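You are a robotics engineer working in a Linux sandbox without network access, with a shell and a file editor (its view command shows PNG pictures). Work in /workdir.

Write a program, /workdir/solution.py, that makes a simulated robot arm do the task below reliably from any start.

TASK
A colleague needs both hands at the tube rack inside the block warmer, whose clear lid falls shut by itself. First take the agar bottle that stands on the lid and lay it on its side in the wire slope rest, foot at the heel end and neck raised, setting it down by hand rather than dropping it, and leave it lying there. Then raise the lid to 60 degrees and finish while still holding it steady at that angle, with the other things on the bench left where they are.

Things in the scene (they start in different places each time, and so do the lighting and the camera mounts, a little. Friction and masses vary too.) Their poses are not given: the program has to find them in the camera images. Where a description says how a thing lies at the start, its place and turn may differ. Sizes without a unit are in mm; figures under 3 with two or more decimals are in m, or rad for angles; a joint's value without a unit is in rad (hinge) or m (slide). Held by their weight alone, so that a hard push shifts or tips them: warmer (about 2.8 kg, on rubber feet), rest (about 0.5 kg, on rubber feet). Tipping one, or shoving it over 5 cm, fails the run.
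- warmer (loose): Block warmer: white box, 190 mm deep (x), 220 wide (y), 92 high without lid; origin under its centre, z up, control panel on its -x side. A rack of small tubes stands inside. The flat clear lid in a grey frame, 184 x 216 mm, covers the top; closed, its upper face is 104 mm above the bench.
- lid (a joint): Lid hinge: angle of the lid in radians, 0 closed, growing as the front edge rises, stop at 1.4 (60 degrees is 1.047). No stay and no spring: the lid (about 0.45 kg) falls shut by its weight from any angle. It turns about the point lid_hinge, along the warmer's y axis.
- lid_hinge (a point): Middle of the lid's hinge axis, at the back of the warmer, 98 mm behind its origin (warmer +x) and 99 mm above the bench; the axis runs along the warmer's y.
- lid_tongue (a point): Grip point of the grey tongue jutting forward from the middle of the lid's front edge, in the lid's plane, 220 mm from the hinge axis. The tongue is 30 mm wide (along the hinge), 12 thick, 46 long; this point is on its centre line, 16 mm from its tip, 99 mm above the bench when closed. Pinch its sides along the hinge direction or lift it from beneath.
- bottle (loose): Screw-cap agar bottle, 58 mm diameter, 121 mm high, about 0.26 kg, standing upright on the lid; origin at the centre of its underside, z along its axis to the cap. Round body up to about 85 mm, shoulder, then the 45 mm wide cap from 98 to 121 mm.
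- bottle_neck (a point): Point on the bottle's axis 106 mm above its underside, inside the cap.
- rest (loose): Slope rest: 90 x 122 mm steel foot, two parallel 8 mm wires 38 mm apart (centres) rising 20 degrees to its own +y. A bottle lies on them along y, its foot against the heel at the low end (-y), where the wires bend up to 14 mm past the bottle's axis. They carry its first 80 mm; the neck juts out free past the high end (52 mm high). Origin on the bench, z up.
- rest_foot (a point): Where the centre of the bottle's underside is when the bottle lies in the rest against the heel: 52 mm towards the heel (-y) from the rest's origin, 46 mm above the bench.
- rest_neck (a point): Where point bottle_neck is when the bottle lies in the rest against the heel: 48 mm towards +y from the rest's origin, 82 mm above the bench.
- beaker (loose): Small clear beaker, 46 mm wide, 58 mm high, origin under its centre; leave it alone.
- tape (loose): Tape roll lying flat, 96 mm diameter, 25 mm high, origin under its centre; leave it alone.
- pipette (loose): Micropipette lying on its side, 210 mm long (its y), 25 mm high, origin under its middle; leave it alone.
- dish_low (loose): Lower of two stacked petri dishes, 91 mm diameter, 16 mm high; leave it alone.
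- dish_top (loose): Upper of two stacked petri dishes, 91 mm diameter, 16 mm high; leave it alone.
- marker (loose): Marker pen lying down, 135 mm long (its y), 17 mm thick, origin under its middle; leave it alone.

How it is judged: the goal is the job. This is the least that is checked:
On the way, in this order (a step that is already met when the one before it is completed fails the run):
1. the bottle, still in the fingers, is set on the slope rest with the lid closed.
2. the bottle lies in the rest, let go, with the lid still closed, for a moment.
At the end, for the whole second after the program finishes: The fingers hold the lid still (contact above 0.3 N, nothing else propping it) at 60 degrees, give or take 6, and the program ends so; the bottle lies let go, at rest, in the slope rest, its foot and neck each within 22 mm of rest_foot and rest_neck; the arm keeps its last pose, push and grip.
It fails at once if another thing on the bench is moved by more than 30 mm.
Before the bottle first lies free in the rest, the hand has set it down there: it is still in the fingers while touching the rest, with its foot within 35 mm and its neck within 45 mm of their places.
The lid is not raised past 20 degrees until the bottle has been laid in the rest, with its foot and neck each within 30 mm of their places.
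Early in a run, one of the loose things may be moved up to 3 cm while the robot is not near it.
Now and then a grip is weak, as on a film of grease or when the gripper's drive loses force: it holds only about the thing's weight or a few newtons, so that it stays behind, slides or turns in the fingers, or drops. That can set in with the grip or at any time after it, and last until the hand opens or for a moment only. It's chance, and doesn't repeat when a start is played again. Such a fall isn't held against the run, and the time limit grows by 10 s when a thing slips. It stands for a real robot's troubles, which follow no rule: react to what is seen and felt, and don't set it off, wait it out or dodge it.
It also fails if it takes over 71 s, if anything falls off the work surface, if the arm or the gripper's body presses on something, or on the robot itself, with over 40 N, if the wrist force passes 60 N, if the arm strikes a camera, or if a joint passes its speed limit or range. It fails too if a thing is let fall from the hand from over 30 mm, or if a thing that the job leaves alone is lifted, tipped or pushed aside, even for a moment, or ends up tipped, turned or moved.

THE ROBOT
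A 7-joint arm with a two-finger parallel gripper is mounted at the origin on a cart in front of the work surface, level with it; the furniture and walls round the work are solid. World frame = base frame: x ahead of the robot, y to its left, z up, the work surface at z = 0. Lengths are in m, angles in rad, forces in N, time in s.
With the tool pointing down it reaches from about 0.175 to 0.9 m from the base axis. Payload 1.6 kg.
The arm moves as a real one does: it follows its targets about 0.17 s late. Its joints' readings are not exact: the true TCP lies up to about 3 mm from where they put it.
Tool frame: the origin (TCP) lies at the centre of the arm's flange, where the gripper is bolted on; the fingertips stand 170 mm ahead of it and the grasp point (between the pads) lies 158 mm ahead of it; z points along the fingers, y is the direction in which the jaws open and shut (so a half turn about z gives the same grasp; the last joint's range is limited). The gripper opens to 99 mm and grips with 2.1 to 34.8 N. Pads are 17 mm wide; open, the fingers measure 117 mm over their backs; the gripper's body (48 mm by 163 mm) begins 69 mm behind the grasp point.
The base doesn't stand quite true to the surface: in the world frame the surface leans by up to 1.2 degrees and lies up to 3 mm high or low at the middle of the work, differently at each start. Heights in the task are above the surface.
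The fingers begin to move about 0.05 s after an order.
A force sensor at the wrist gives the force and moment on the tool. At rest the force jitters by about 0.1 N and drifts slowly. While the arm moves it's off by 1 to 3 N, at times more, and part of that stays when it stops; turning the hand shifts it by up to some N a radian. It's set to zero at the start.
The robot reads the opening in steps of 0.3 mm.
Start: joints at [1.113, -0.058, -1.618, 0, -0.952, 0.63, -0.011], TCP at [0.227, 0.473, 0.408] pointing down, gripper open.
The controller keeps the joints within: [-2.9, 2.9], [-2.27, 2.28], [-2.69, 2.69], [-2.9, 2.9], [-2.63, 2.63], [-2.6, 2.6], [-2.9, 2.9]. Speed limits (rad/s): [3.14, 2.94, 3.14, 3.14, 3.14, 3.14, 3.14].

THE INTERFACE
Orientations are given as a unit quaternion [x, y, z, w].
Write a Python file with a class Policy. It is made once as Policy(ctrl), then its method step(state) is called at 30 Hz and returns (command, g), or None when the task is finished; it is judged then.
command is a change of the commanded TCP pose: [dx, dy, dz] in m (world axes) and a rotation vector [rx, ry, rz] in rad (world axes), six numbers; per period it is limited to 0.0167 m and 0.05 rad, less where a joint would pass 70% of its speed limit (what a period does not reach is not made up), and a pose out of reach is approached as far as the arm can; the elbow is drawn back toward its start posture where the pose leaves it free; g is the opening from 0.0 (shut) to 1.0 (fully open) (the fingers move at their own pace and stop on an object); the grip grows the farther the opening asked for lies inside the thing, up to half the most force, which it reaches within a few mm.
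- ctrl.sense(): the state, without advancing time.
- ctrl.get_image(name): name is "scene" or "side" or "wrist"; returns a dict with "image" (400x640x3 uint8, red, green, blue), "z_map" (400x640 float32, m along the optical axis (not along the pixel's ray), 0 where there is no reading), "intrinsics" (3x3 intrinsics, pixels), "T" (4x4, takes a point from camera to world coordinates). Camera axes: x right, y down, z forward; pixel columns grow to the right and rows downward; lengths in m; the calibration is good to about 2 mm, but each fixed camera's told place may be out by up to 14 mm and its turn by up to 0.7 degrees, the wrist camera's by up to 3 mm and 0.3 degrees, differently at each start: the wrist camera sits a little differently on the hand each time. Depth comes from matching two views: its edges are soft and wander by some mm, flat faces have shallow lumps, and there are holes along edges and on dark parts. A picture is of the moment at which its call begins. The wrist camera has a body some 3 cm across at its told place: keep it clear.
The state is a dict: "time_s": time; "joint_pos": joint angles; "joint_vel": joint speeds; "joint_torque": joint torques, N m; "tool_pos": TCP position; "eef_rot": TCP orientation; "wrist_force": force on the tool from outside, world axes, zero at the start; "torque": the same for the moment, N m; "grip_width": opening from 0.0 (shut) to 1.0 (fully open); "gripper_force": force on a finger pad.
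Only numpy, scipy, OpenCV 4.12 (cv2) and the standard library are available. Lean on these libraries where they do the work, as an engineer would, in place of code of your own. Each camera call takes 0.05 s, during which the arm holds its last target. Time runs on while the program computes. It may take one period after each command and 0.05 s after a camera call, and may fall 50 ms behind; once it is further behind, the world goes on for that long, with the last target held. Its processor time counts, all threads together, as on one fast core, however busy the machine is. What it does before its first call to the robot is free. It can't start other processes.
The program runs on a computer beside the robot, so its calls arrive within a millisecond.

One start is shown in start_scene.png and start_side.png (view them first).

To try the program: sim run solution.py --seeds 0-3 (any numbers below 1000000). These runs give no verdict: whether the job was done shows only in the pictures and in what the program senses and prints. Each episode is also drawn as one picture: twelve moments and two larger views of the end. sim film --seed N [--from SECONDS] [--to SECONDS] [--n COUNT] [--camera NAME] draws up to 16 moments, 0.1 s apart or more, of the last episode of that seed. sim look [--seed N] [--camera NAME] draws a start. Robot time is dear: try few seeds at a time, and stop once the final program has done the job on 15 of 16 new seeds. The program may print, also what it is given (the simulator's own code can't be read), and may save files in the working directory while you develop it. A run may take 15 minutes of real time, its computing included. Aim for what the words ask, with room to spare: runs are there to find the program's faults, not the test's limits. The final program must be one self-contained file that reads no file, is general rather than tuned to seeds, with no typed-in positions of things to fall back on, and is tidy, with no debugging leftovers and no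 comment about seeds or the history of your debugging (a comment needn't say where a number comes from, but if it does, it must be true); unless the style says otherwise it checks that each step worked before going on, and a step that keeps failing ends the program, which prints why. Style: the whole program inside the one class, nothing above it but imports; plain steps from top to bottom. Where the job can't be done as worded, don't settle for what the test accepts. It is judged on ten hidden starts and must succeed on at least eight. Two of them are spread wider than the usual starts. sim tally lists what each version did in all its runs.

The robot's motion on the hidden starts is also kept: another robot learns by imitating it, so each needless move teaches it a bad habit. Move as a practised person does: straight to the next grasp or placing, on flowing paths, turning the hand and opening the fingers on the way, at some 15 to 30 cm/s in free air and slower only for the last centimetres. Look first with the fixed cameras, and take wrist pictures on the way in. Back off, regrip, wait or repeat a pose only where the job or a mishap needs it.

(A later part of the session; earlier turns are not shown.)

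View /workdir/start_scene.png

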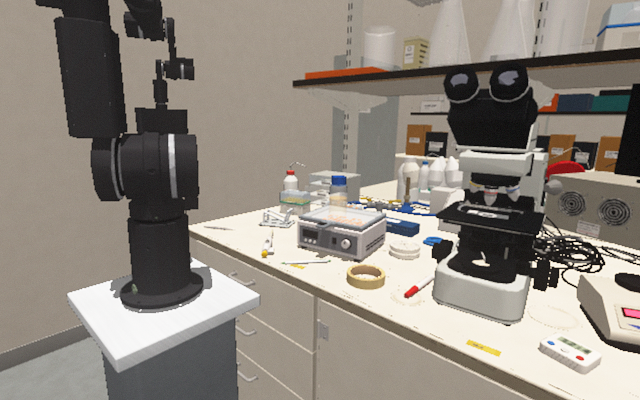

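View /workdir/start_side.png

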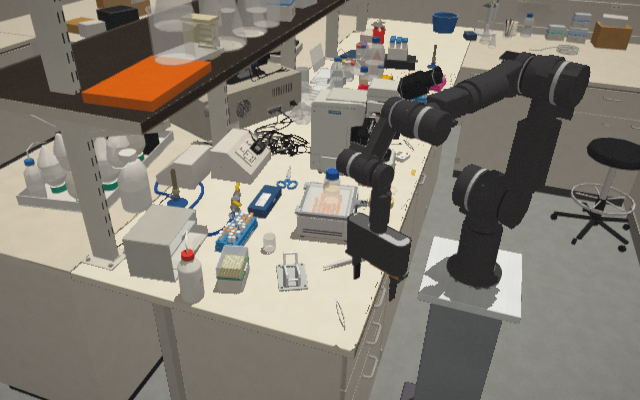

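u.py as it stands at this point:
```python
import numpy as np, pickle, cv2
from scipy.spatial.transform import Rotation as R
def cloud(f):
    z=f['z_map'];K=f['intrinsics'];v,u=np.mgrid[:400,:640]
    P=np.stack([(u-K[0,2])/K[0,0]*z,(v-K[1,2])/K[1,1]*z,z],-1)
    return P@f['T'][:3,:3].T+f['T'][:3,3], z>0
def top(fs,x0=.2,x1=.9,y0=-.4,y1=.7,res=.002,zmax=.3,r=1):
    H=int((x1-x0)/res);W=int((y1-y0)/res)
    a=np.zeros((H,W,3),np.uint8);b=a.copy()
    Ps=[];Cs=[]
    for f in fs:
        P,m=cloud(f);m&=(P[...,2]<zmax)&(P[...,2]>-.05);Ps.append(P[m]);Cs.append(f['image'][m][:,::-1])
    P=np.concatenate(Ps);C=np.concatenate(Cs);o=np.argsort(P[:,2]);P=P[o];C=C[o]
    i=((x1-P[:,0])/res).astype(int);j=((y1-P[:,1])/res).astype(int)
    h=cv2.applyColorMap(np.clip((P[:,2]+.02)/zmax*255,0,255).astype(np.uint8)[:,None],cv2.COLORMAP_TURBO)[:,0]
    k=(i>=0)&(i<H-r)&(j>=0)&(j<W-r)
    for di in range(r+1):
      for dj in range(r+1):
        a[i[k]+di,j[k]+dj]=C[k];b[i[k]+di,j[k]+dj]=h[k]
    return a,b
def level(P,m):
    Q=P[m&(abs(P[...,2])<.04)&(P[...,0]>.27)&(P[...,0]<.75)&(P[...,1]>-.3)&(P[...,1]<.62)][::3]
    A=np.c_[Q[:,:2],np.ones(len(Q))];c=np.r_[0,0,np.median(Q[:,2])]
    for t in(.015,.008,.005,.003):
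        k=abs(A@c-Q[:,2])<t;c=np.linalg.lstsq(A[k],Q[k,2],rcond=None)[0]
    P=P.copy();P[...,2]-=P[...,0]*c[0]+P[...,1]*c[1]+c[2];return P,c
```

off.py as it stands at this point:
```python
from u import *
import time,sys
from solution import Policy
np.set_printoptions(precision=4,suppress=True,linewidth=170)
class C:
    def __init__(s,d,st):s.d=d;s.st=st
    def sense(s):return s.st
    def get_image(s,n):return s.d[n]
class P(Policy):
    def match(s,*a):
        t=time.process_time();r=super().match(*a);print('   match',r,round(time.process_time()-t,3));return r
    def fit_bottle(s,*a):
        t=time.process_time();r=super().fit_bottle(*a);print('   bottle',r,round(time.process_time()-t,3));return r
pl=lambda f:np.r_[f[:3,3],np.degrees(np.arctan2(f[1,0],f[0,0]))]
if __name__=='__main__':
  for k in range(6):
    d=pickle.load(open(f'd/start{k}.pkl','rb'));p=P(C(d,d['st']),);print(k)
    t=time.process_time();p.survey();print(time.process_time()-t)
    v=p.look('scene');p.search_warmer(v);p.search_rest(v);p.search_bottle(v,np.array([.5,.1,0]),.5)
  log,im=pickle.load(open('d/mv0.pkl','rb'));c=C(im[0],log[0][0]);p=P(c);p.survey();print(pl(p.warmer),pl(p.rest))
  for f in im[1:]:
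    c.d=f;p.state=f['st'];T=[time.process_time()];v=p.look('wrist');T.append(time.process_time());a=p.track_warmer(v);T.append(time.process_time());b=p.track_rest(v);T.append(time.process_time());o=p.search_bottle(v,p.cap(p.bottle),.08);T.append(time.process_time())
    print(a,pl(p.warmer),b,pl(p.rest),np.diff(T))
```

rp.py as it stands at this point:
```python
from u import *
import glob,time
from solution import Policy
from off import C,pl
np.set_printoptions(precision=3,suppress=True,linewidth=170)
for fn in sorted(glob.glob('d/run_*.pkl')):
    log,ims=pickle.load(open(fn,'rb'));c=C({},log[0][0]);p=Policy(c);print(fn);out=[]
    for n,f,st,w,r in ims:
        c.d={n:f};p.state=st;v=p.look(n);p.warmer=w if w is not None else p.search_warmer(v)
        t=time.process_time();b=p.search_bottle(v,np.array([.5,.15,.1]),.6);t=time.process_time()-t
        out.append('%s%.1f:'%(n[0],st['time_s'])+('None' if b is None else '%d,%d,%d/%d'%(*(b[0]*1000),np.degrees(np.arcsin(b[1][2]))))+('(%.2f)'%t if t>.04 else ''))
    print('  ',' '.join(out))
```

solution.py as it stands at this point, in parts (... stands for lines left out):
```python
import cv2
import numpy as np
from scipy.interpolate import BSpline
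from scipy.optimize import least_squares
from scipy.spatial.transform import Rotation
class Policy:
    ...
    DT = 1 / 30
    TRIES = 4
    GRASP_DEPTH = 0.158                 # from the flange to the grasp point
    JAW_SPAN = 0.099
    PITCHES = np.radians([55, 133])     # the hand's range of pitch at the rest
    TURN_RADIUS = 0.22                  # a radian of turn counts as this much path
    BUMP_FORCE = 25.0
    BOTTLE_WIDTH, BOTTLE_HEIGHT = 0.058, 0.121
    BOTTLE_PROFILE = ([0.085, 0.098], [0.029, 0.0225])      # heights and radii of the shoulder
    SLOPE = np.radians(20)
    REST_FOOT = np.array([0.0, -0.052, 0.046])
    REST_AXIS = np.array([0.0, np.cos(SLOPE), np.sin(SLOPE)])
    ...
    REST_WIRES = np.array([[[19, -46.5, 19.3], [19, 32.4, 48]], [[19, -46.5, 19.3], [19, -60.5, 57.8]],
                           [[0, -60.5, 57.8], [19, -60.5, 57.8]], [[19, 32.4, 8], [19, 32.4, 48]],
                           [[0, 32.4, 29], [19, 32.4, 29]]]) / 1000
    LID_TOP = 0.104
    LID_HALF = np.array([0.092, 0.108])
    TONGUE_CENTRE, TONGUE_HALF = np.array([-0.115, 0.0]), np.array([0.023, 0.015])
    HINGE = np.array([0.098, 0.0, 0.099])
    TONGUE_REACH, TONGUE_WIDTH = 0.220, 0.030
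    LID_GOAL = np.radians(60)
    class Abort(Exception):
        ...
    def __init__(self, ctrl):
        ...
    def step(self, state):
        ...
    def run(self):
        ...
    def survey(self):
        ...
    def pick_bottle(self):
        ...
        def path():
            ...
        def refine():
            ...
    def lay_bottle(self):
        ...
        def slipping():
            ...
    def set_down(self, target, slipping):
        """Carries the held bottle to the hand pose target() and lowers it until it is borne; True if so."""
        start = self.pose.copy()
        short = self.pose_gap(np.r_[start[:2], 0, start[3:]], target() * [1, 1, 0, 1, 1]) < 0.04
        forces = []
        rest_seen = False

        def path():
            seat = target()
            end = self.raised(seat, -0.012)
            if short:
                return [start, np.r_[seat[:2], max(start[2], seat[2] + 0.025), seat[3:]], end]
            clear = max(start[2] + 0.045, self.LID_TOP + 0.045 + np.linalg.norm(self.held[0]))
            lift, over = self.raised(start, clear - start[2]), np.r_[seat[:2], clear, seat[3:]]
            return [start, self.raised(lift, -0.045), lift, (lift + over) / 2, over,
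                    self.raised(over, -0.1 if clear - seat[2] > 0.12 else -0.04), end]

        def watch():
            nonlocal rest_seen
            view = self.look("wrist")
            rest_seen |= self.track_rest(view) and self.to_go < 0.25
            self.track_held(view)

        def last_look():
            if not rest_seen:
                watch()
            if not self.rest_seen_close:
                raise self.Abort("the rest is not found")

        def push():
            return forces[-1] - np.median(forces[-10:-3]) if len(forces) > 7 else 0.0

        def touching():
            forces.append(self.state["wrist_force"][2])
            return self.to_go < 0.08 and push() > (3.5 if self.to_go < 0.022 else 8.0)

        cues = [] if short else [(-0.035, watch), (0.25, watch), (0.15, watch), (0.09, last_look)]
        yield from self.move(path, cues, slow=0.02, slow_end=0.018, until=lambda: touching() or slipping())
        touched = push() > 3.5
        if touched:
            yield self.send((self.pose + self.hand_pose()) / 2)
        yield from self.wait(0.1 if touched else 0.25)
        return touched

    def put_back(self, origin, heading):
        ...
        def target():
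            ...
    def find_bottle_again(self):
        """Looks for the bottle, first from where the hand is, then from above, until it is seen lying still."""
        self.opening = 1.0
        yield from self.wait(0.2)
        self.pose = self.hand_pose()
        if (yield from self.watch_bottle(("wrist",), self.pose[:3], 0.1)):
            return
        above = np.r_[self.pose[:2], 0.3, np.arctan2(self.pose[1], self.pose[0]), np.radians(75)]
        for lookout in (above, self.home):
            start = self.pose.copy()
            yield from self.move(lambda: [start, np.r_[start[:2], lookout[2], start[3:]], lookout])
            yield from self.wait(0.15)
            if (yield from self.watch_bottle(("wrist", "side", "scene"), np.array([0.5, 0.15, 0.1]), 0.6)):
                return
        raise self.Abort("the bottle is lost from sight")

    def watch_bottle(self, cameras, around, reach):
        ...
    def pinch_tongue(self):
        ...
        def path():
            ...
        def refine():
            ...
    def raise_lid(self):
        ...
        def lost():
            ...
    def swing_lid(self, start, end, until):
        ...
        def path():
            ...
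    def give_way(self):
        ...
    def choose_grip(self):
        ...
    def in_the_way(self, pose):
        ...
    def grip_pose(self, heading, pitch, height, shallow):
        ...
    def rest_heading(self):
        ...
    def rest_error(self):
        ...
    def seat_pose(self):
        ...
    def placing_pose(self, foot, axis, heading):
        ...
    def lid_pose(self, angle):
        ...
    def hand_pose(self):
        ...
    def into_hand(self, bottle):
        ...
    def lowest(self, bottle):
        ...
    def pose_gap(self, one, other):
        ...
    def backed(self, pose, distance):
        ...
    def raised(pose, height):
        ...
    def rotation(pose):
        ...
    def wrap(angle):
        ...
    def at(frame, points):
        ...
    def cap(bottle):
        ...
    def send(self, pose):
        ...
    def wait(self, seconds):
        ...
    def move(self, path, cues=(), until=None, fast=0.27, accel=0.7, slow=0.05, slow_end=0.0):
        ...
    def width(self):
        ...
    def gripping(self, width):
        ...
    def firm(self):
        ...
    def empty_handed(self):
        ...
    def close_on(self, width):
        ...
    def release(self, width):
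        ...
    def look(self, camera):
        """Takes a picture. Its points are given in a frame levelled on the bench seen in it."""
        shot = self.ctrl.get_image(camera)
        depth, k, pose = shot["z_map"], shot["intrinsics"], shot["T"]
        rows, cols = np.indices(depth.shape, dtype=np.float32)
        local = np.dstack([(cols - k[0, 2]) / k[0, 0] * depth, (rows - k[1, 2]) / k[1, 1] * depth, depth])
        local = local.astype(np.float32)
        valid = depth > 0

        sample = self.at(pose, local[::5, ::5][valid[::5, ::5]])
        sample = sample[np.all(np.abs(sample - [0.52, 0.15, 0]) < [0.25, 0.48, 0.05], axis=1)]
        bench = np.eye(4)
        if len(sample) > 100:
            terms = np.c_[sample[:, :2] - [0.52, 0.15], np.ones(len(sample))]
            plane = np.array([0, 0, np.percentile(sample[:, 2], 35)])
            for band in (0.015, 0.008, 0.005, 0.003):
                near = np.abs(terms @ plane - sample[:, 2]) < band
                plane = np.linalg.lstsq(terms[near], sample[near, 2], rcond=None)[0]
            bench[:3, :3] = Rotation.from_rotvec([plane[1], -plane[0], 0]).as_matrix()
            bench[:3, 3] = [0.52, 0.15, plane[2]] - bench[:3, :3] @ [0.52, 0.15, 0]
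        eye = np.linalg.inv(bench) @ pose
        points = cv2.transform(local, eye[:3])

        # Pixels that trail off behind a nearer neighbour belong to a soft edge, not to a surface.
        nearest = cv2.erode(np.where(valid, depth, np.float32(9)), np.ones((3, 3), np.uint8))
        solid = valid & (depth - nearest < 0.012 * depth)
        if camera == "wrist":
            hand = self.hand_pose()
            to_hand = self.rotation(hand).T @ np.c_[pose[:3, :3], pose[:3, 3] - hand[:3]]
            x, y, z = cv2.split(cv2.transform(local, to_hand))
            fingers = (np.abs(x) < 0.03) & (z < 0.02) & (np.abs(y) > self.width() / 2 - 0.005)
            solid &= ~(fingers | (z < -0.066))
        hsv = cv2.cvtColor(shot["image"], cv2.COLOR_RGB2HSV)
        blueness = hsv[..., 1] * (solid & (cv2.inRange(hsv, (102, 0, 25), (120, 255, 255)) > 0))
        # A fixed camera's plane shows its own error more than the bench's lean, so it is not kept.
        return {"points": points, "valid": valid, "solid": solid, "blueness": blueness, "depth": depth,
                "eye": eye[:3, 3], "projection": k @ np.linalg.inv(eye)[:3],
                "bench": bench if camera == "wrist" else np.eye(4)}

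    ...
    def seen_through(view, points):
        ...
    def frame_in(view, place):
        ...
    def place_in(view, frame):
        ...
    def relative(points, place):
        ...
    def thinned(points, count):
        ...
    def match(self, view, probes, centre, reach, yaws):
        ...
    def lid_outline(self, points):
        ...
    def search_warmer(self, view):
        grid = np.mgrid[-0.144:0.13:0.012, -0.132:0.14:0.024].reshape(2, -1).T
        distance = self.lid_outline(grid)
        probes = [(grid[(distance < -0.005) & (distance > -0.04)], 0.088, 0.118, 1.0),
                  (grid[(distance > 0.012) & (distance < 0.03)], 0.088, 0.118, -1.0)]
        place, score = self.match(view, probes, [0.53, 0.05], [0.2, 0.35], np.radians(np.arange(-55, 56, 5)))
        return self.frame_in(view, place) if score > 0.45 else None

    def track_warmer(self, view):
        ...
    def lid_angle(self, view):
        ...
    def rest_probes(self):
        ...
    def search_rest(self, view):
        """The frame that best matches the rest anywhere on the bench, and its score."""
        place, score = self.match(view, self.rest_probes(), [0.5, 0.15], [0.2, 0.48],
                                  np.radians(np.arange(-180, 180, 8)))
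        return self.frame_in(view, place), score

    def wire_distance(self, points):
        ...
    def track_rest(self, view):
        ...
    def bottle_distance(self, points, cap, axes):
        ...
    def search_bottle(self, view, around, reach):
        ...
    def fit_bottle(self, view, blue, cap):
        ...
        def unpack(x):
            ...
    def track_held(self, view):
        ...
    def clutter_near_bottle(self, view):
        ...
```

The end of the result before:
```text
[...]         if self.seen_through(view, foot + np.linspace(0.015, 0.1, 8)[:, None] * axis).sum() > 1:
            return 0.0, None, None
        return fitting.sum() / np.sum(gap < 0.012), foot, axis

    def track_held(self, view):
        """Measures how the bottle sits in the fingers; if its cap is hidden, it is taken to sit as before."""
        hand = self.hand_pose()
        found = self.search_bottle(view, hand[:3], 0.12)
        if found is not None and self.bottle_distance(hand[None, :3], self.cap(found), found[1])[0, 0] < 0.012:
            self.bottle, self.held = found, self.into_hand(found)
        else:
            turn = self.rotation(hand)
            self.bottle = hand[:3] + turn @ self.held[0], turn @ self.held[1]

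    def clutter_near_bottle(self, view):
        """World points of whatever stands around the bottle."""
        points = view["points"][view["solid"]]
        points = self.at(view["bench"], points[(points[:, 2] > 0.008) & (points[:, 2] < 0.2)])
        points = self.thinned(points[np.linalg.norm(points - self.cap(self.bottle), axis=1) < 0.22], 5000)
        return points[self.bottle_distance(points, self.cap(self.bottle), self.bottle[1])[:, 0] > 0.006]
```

```bash
cd /workdir; python3 - <<'E'
s=open('solution.py').read()
def rep(a,b):
    global s
    assert s.count(a)==1,a
    s=s.replace(a,b)
rep("    TRIES = 4\n","    TRIES = 4\n    WORK_MIDDLE, WORK_REACH = np.array([0.52, 0.15, 0.0]), np.array([0.22, 0.48])   # the part of the bench searched\n")
rep("        touched = push() > 3.5\n","        touched = self.to_go < 0.08 and push() > 3.5\n")
rep("np.array([0.5, 0.15, 0.1]), 0.6","self.WORK_MIDDLE, 0.6")
rep("self.match(view, probes, [0.53, 0.05], [0.2, 0.35], np.radians(np.arange(-55, 56, 5)))","self.match(view, probes, self.WORK_MIDDLE[:2], self.WORK_REACH,\n                                  np.radians(np.arange(-55, 56, 5)))")
rep("[0.5, 0.15], [0.2, 0.48],","self.WORK_MIDDLE[:2], self.WORK_REACH,")
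rep("""        sample = self.at(pose, local[::5, ::5][valid[::5, ::5]])
        sample = sample[np.all(np.abs(sample - [0.52, 0.15, 0]) < [0.25, 0.48, 0.05], axis=1)]
""","""        sample = self.at(pose, local[::5, ::5][valid[::5, ::5]]) - self.WORK_MIDDLE
        sample = sample[np.all(np.abs(sample) < [*self.WORK_REACH, 0.05], axis=1)]
""")
rep("np.c_[sample[:, :2] - [0.52, 0.15], np.ones","np.c_[sample[:, :2], np.ones")
rep("[0.52, 0.15, plane[2]] - bench[:3, :3] @ [0.52, 0.15, 0]","self.WORK_MIDDLE + [0, 0, plane[2]] - bench[:3, :3] @ self.WORK_MIDDLE")
open('solution.py','w').write(s)
E
cat > rp4.py <<'E'
from u import *
import glob
from solution import Policy
from off import C,pl
np.set_printoptions(precision=3,suppress=True,linewidth=170)
for fn in sorted(glob.glob('d/run_*.pkl')):
    log,ims=pickle.load(open(fn,'rb'));c=C({'side':ims[0][1]},log[0][0]);p=Policy(c);v=p.look('side')
    r,sc=p.search_rest(v);print(fn,(pl(p.search_warmer(v))-pl(ims[-1][3]))[[0,1,3]],(pl(r)-pl(ims[-1][4]))[[0,1,3]],round(sc,2))
E
python3 rp4.py; awk 'length>120' solution.py; sim run solution.py --seeds 100-115
```

```text
d/run_01d0.pkl [0.013 0.011 3.067] [ 0.026  0.003 -6.428] 0.89
d/run_093f.pkl [ 0.02   0.012 -1.025] [-0.006 -0.003 -0.634] 0.67
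d/run_0c69.pkl [-0.003  0.007  3.589] [-0.015 -0.001 -3.942] 0.81
d/run_0e81.pkl [0.011 0.013 2.714] [ 0.02  -0.012  5.487] 0.79
d/run_2235.pkl [0.005 0.026 3.442] [ 0.032 -0.013 -3.185] 0.72
d/run_60ba.pkl [-0.007  0.009  2.23 ] [ 0.004  0.018 -1.509] 0.78
d/run_625c.pkl [-0.008 -0.002 -0.414] [-0.021  0.007 -5.328] 0.67
d/run_6761.pkl [0.028 0.008 1.542] [ 0.036 -0.028  1.494] 0.92
d/run_8d65.pkl [ 0.017  0.018 -2.626] [ 0.006  0.006 -3.866] 0.57
d/run_99ff.pkl [ 0.     0.007 -1.139] [-0.012 -0.     1.652] 0.64
d/run_aef5.pkl [-0.008 -0.01   0.359] [-0.021 -0.024 -0.258] 0.72
d/run_c153.pkl [ 0.002  0.004 -1.013] [-0.005  0.008  1.697] 0.82
d/run_cdf8.pkl [-0.003  0.014  5.369] [ 0.002  0.036 -1.456] 0.79
d/run_e4f4.pkl [0.009 0.023 2.845] [-0.011  0.006  3.464] 0.81
d/run_e867.pkl [0.004 0.015 4.049] [-0.011 -0.005 -2.936] 0.81
seed 100: ran (13.27 s, 0.05 s of it while the program computed)
  peaks (forces smoothed over 0.04 s; joint_speed as a share of its limit): {'wrist_N': 10.78, 'joint_speed': 0.34}
  printed:
    The bottle lies in the rest, 1 mm from its place.
    The lid is held at 59.6 degrees.
seed 101: ran (15.32 s, 0.09 s of it while the program computed)
  peaks (forces smoothed over 0.04 s; joint_speed as a share of its limit): {'wrist_N': 9.54, 'joint_speed': 0.38}
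  printed:
    The bottle lies in the rest, 2 mm from its place.
    The lid is held at 59.4 degrees.
seed 102: ran (14.55 s, 0.07 s of it while the program computed)
  peaks (forces smoothed over 0.04 s; joint_speed as a share of its limit): {'wrist_N': 9.18, 'joint_speed': 0.49}
  printed:
    The bottle lies in the rest, 2 mm from its place.
    The lid is held at 59.6 degrees.
seed 103: ran (14.87 s, 0.06 s of it while the program computed)
  peaks (forces smoothed over 0.04 s; joint_speed as a share of its limit): {'wrist_N': 7.91, 'joint_speed': 0.39}
  printed:
    The bottle lies in the rest, 2 mm from its place.
    The lid is held at 59.5 degrees.
seed 104: ran (13.95 s)
  peaks (forces smoothed over 0.04 s; joint_speed as a share of its limit): {'wrist_N': 6.94, 'joint_speed': 0.38}
  printed:
    The bottle lies in the rest, 2 mm from its place.
    The lid is held at 59.4 degrees.
seed 105: ran (14.55 s)
  peaks (forces smoothed over 0.04 s; joint_speed as a share of its limit): {'wrist_N': 8.57, 'joint_speed': 0.4}
  printed:
    The bottle lies in the rest, 2 mm from its place.
    The lid is held at 59.8 degrees.
seed 106: ran (14.98 s)
  peaks (forces smoothed over 0.04 s; joint_speed as a share of its limit): {'wrist_N': 7.9, 'joint_speed': 0.31}
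  printed:
    The bottle lies in the rest, 2 mm from its place.
    The lid is held at 59.5 degrees.
seed 107: ran (14.77 s, 0.05 s of it while the program computed)
  peaks (forces smoothed over 0.04 s; joint_speed as a share of its limit): {'wrist_N': 10.66, 'joint_speed': 0.29}
  printed:
    The bottle lies in the rest, 2 mm from its place.
    The lid is held at 59.6 degrees.
seed 108: ran (14.15 s)
  peaks (forces smoothed over 0.04 s; joint_speed as a share of its limit): {'wrist_N': 9.55, 'joint_speed': 0.33}
  printed:
    The bottle lies in the rest, 2 mm from its place.
    The lid is held at 59.3 degrees.
seed 109: ran (13.82 s)
  peaks (forces smoothed over 0.04 s; joint_speed as a share of its limit): {'wrist_N': 11.69, 'joint_speed': 0.36}
  printed:
    The bottle lies in the rest, 2 mm from its place.
    The lid is held at 59.7 degrees.
seed 110: ran (14.35 s)
  peaks (forces smoothed over 0.04 s; joint_speed as a share of its limit): {'wrist_N': 9.25, 'joint_speed': 0.35}
  printed:
    The bottle lies in the rest, 2 mm from its place.
    The lid is held at 59.4 degrees.
seed 111: ran (15.15 s)
  peaks (forces smoothed over 0.04 s; joint_speed as a share of its limit): {'wrist_N': 8.93, 'joint_speed': 0.31}
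  printed:
    The bottle lies in the rest, 2 mm from its place.
    The lid is held at 59.5 degrees.
seed 112: ran (14.6 s)
  peaks (forces smoothed over 0.04 s; joint_speed as a share of its limit): {'wrist_N': 12.3, 'joint_speed': 0.35}
  printed:
    The bottle lies in the rest, 2 mm from its place.
    The lid is held at 59.3 degrees.
seed 113: ran (15.0 s, 0.05 s of it while the program computed)
  peaks (forces smoothed over 0.04 s; joint_speed as a share of its limit): {'wrist_N': 10.52, 'joint_speed': 0.28}
  printed:
    The bottle lies in the rest, 2 mm from its place.
    The lid is held at 59.8 degrees.
seed 114: ran (14.48 s)
  peaks (forces smoothed over 0.04 s; joint_speed as a share of its limit): {'wrist_N': 8.83, 'joint_speed': 0.34}
  printed:
    The bottle lies in the rest, 1 mm from its place.
    The lid is held at 59.4 degrees.
seed 115: ran (14.78 s)
  peaks (forces smoothed over 0.04 s; joint_speed as a share of its limit): {'wrist_N': 10.7, 'joint_speed': 0.3}
  printed:
    The bottle lies in the rest, 3 mm from its place.
    The lid is held at 59.5 degrees.
seed 100 drawn, picture: /workdir/pics/film_38_100.png
seed 101 drawn, picture: /workdir/pics/film_38_101.png
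seed 102 drawn, picture: /workdir/pics/film_38_102.png
seed 103 drawn, picture: /workdir/pics/film_38_103.png
seed 104 drawn, picture: /workdir/pics/film_38_104.png
seed 105 drawn, picture: /workdir/pics/film_38_105.png
seed 106 drawn, picture: /workdir/pics/film_38_106.png
seed 107 drawn, picture: /workdir/pics/film_38_107.png
seed 108 drawn, picture: /workdir/pics/film_38_108.png
seed 109 drawn, picture: /workdir/pics/film_38_109.png
seed 110 drawn, picture: /workdir/pics/film_38_110.png
seed 111 drawn, picture: /workdir/pics/film_38_111.png
seed 112 drawn, picture: /workdir/pics/film_38_112.png
seed 113 drawn, picture: /workdir/pics/film_38_113.png
seed 114 drawn, picture: /workdir/pics/film_38_114.png
seed 115 drawn, picture: /workdir/pics/film_38_115.png
16 run
```

```bash
cd /workdir; python3 -c "
import cv2,numpy as np
T=[];U=[]
for k in range(100,116):
    a=cv2.imread(f'pics/film_38_{k}.png');T.append(cv2.resize(a[840:1040,720:1000],(476,340),interpolation=cv2.INTER_CUBIC))
    U.append(cv2.resize(np.vstack([a[80:170,90:230],a[530:620,990:1130]]),None,fx=1.7,fy=1.7,interpolation=cv2.INTER_CUBIC))
cv2.imwrite('a.png',np.vstack([np.hstack(T[i:i+4]) for i in range(0,16,4)]))
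cv2.imwrite('b.png',np.vstack([np.hstack(U[i:i+8]) for i in range(0,16,8)]))
"; sim film --seed 112 --from 4 --to 9 --n 16 --camera side; sim tally
```

View /workdir/a.png

View /workdir/b.png

```text
picture: /workdir/pics/part_0_112.png
version 1, cap.py: 6 runs, on seeds 0-5; peak wrist force 0 N, highest fall 0 mm, largest shift of a thing to be left alone 0 mm
version 2, cap2.py: 1 runs, on seeds 0; peak wrist force 1 N, highest fall 0 mm, largest shift of a thing to be left alone 0 mm
version 3, dev.py: 2 runs, on seeds 0-1; peak wrist force 10 N, highest fall 0 mm, largest shift of a thing to be left alone 0 mm
version 4, dev.py: 8 runs, on seeds 2-9; peak wrist force 17 N, highest fall 0 mm, largest shift of a thing to be left alone 0 mm
version 5, f1.py: 1 runs, on seeds 10; peak wrist force 8 N, highest fall 36 mm, largest shift of a thing to be left alone 0 mm
version 6, f2.py: 1 runs, on seeds 11; peak wrist force 4 N, highest fall 825 mm, largest shift of a thing to be left alone 0 mm
version 7, f3.py: 1 runs, on seeds 12; peak wrist force 20 N, highest fall 57 mm, largest shift of a thing to be left alone 0 mm
version 8, f1.py: 1 runs, on seeds 13; peak wrist force 14 N, highest fall 89 mm, largest shift of a thing to be left alone 0 mm
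version 9, f2.py: 1 runs, on seeds 14; peak wrist force 8 N, highest fall 0 mm, largest shift of a thing to be left alone 0 mm
version 10, solution.py as it stands: 16 runs, on seeds 100-115; peak wrist force 12 N, highest fall 0 mm, largest shift of a thing to be left alone 0 mm
```

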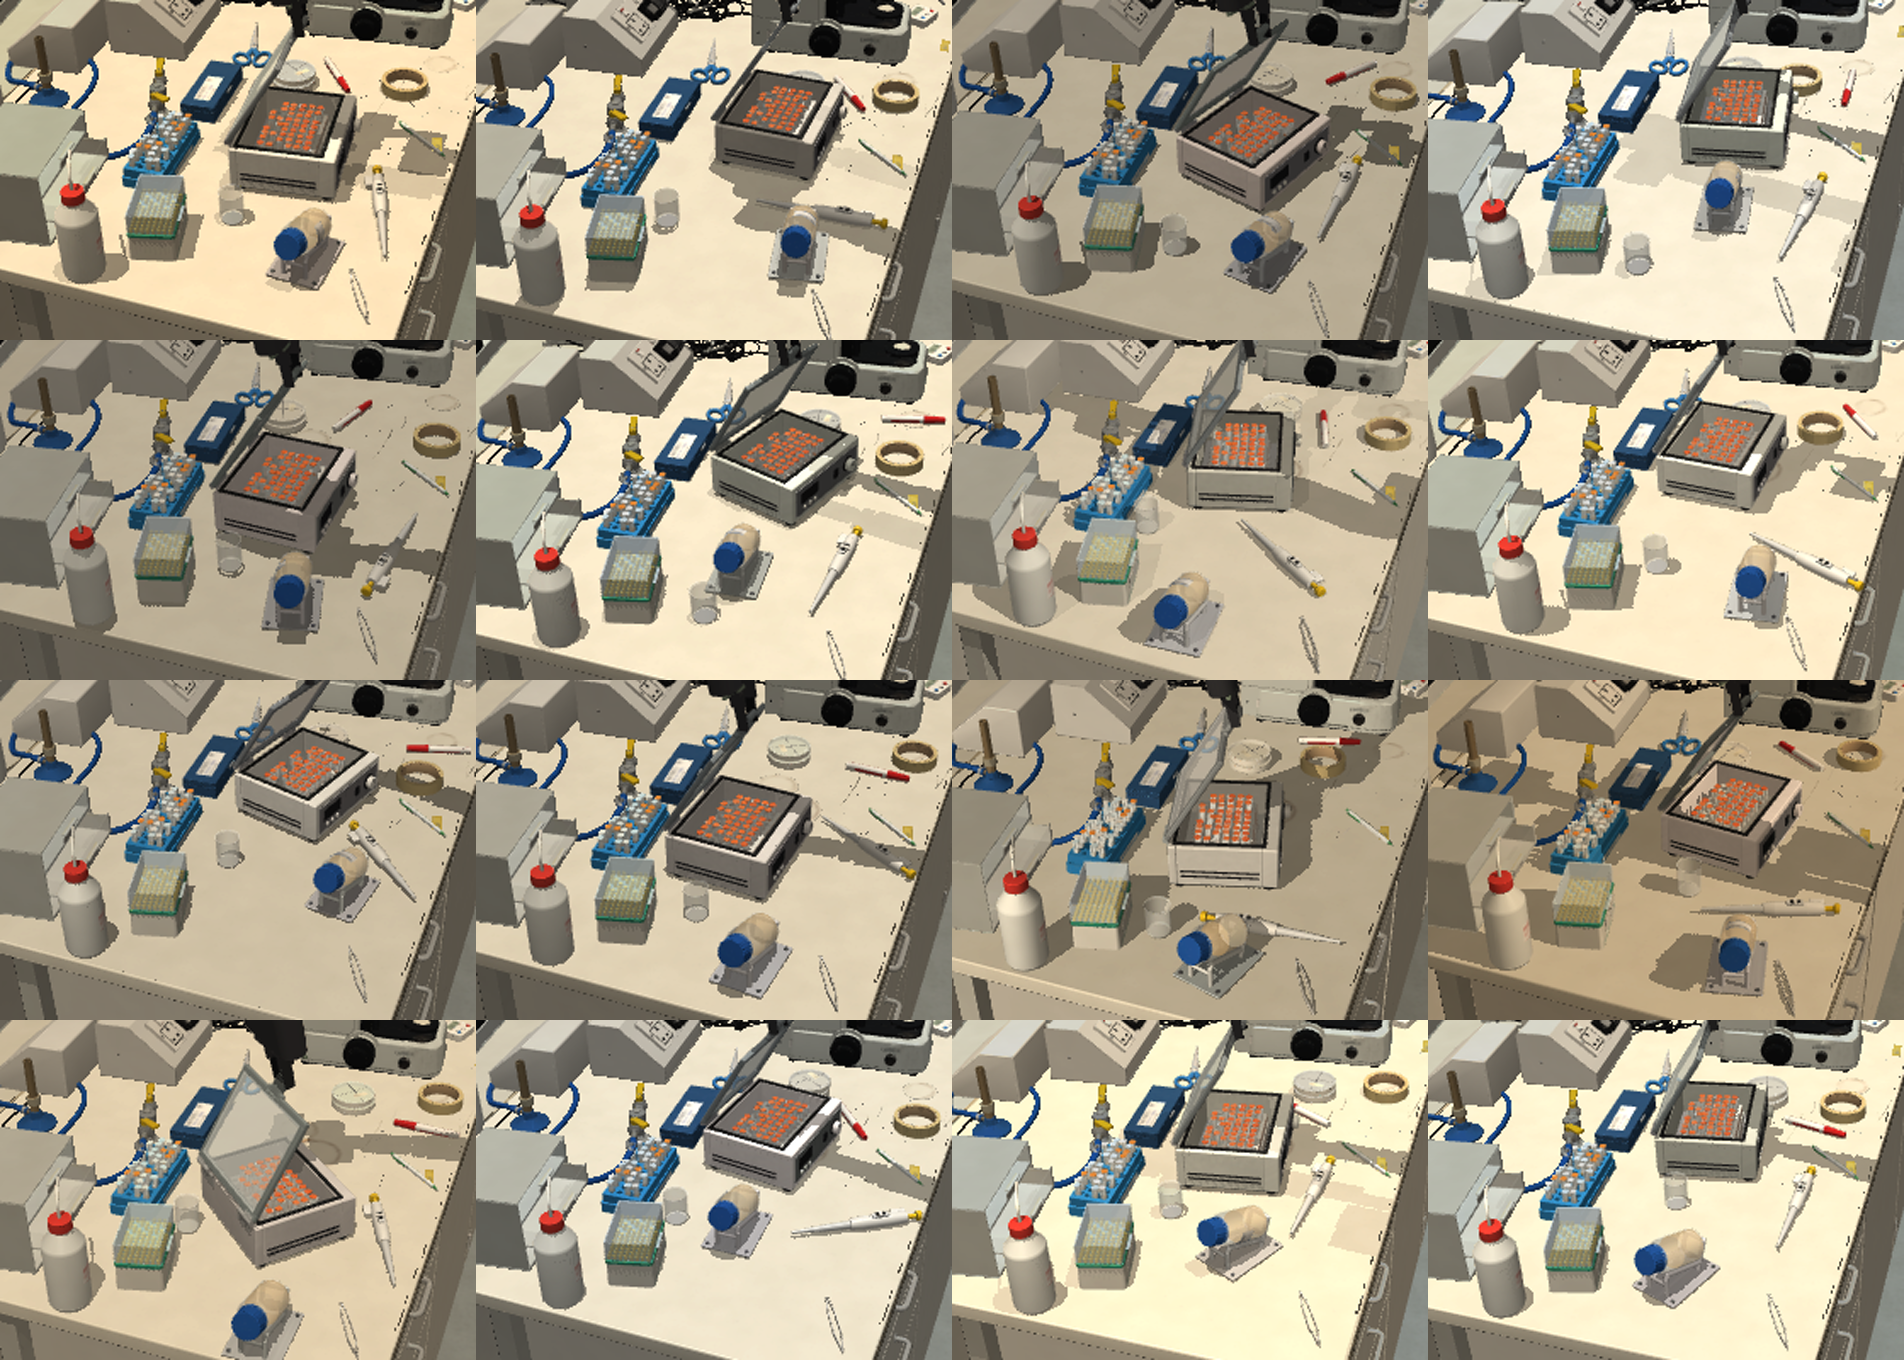

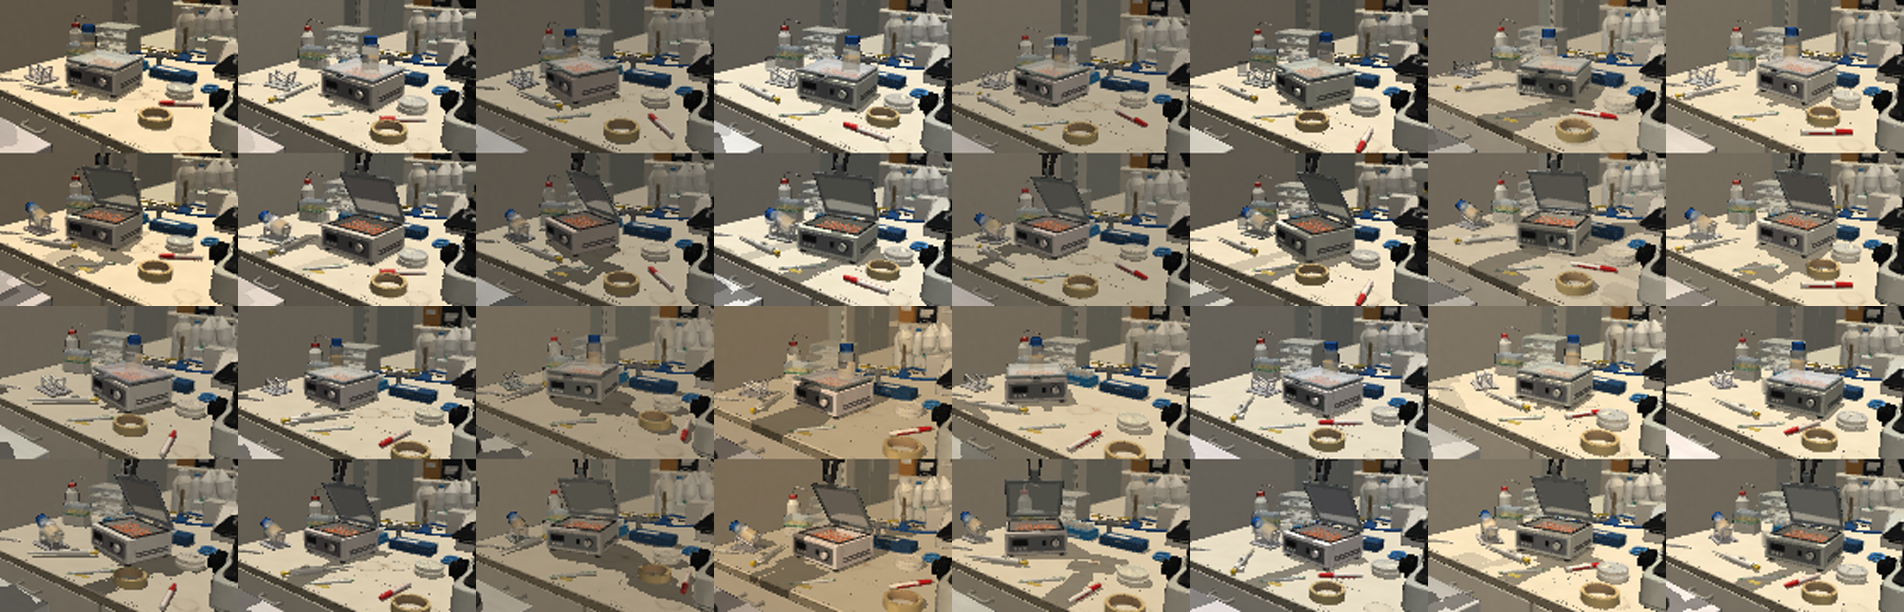

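View /workdir/pics/part_0_112.png

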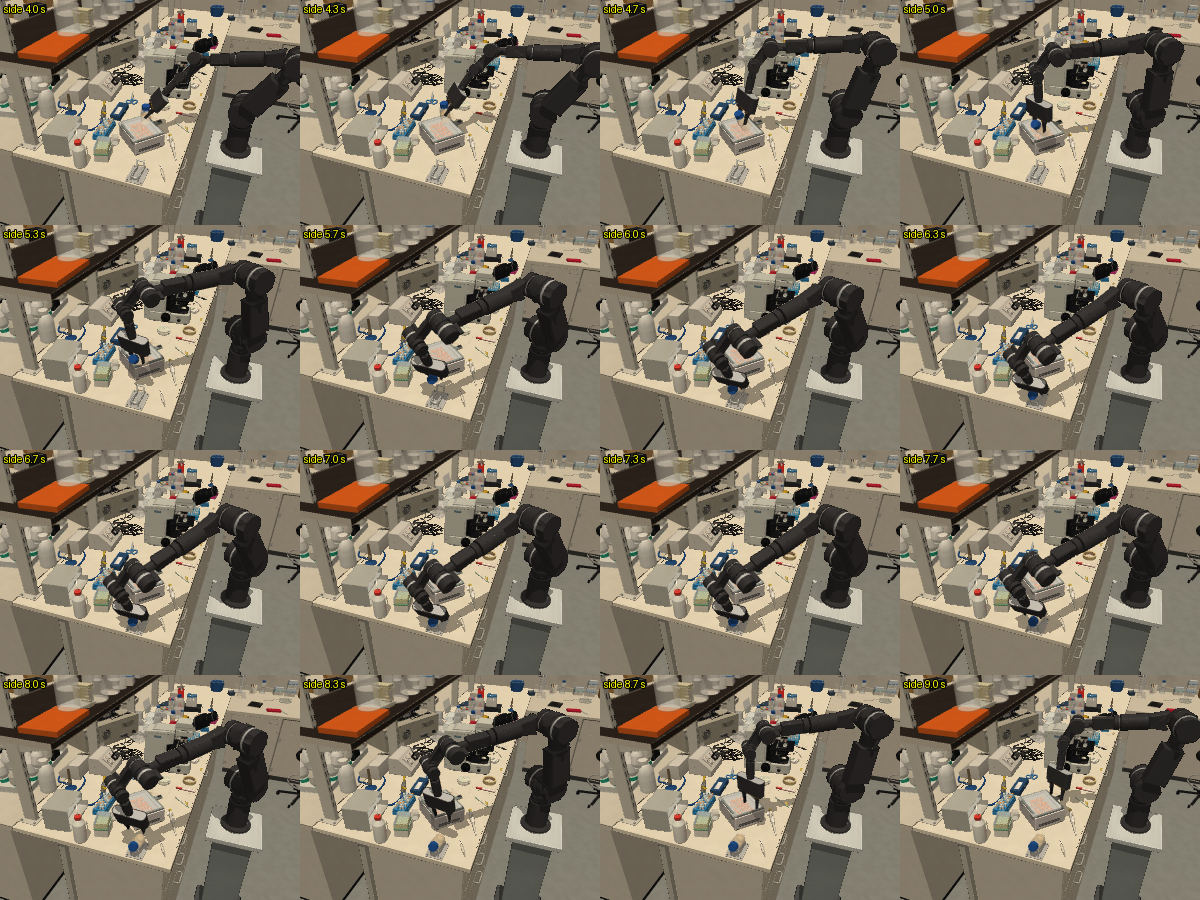

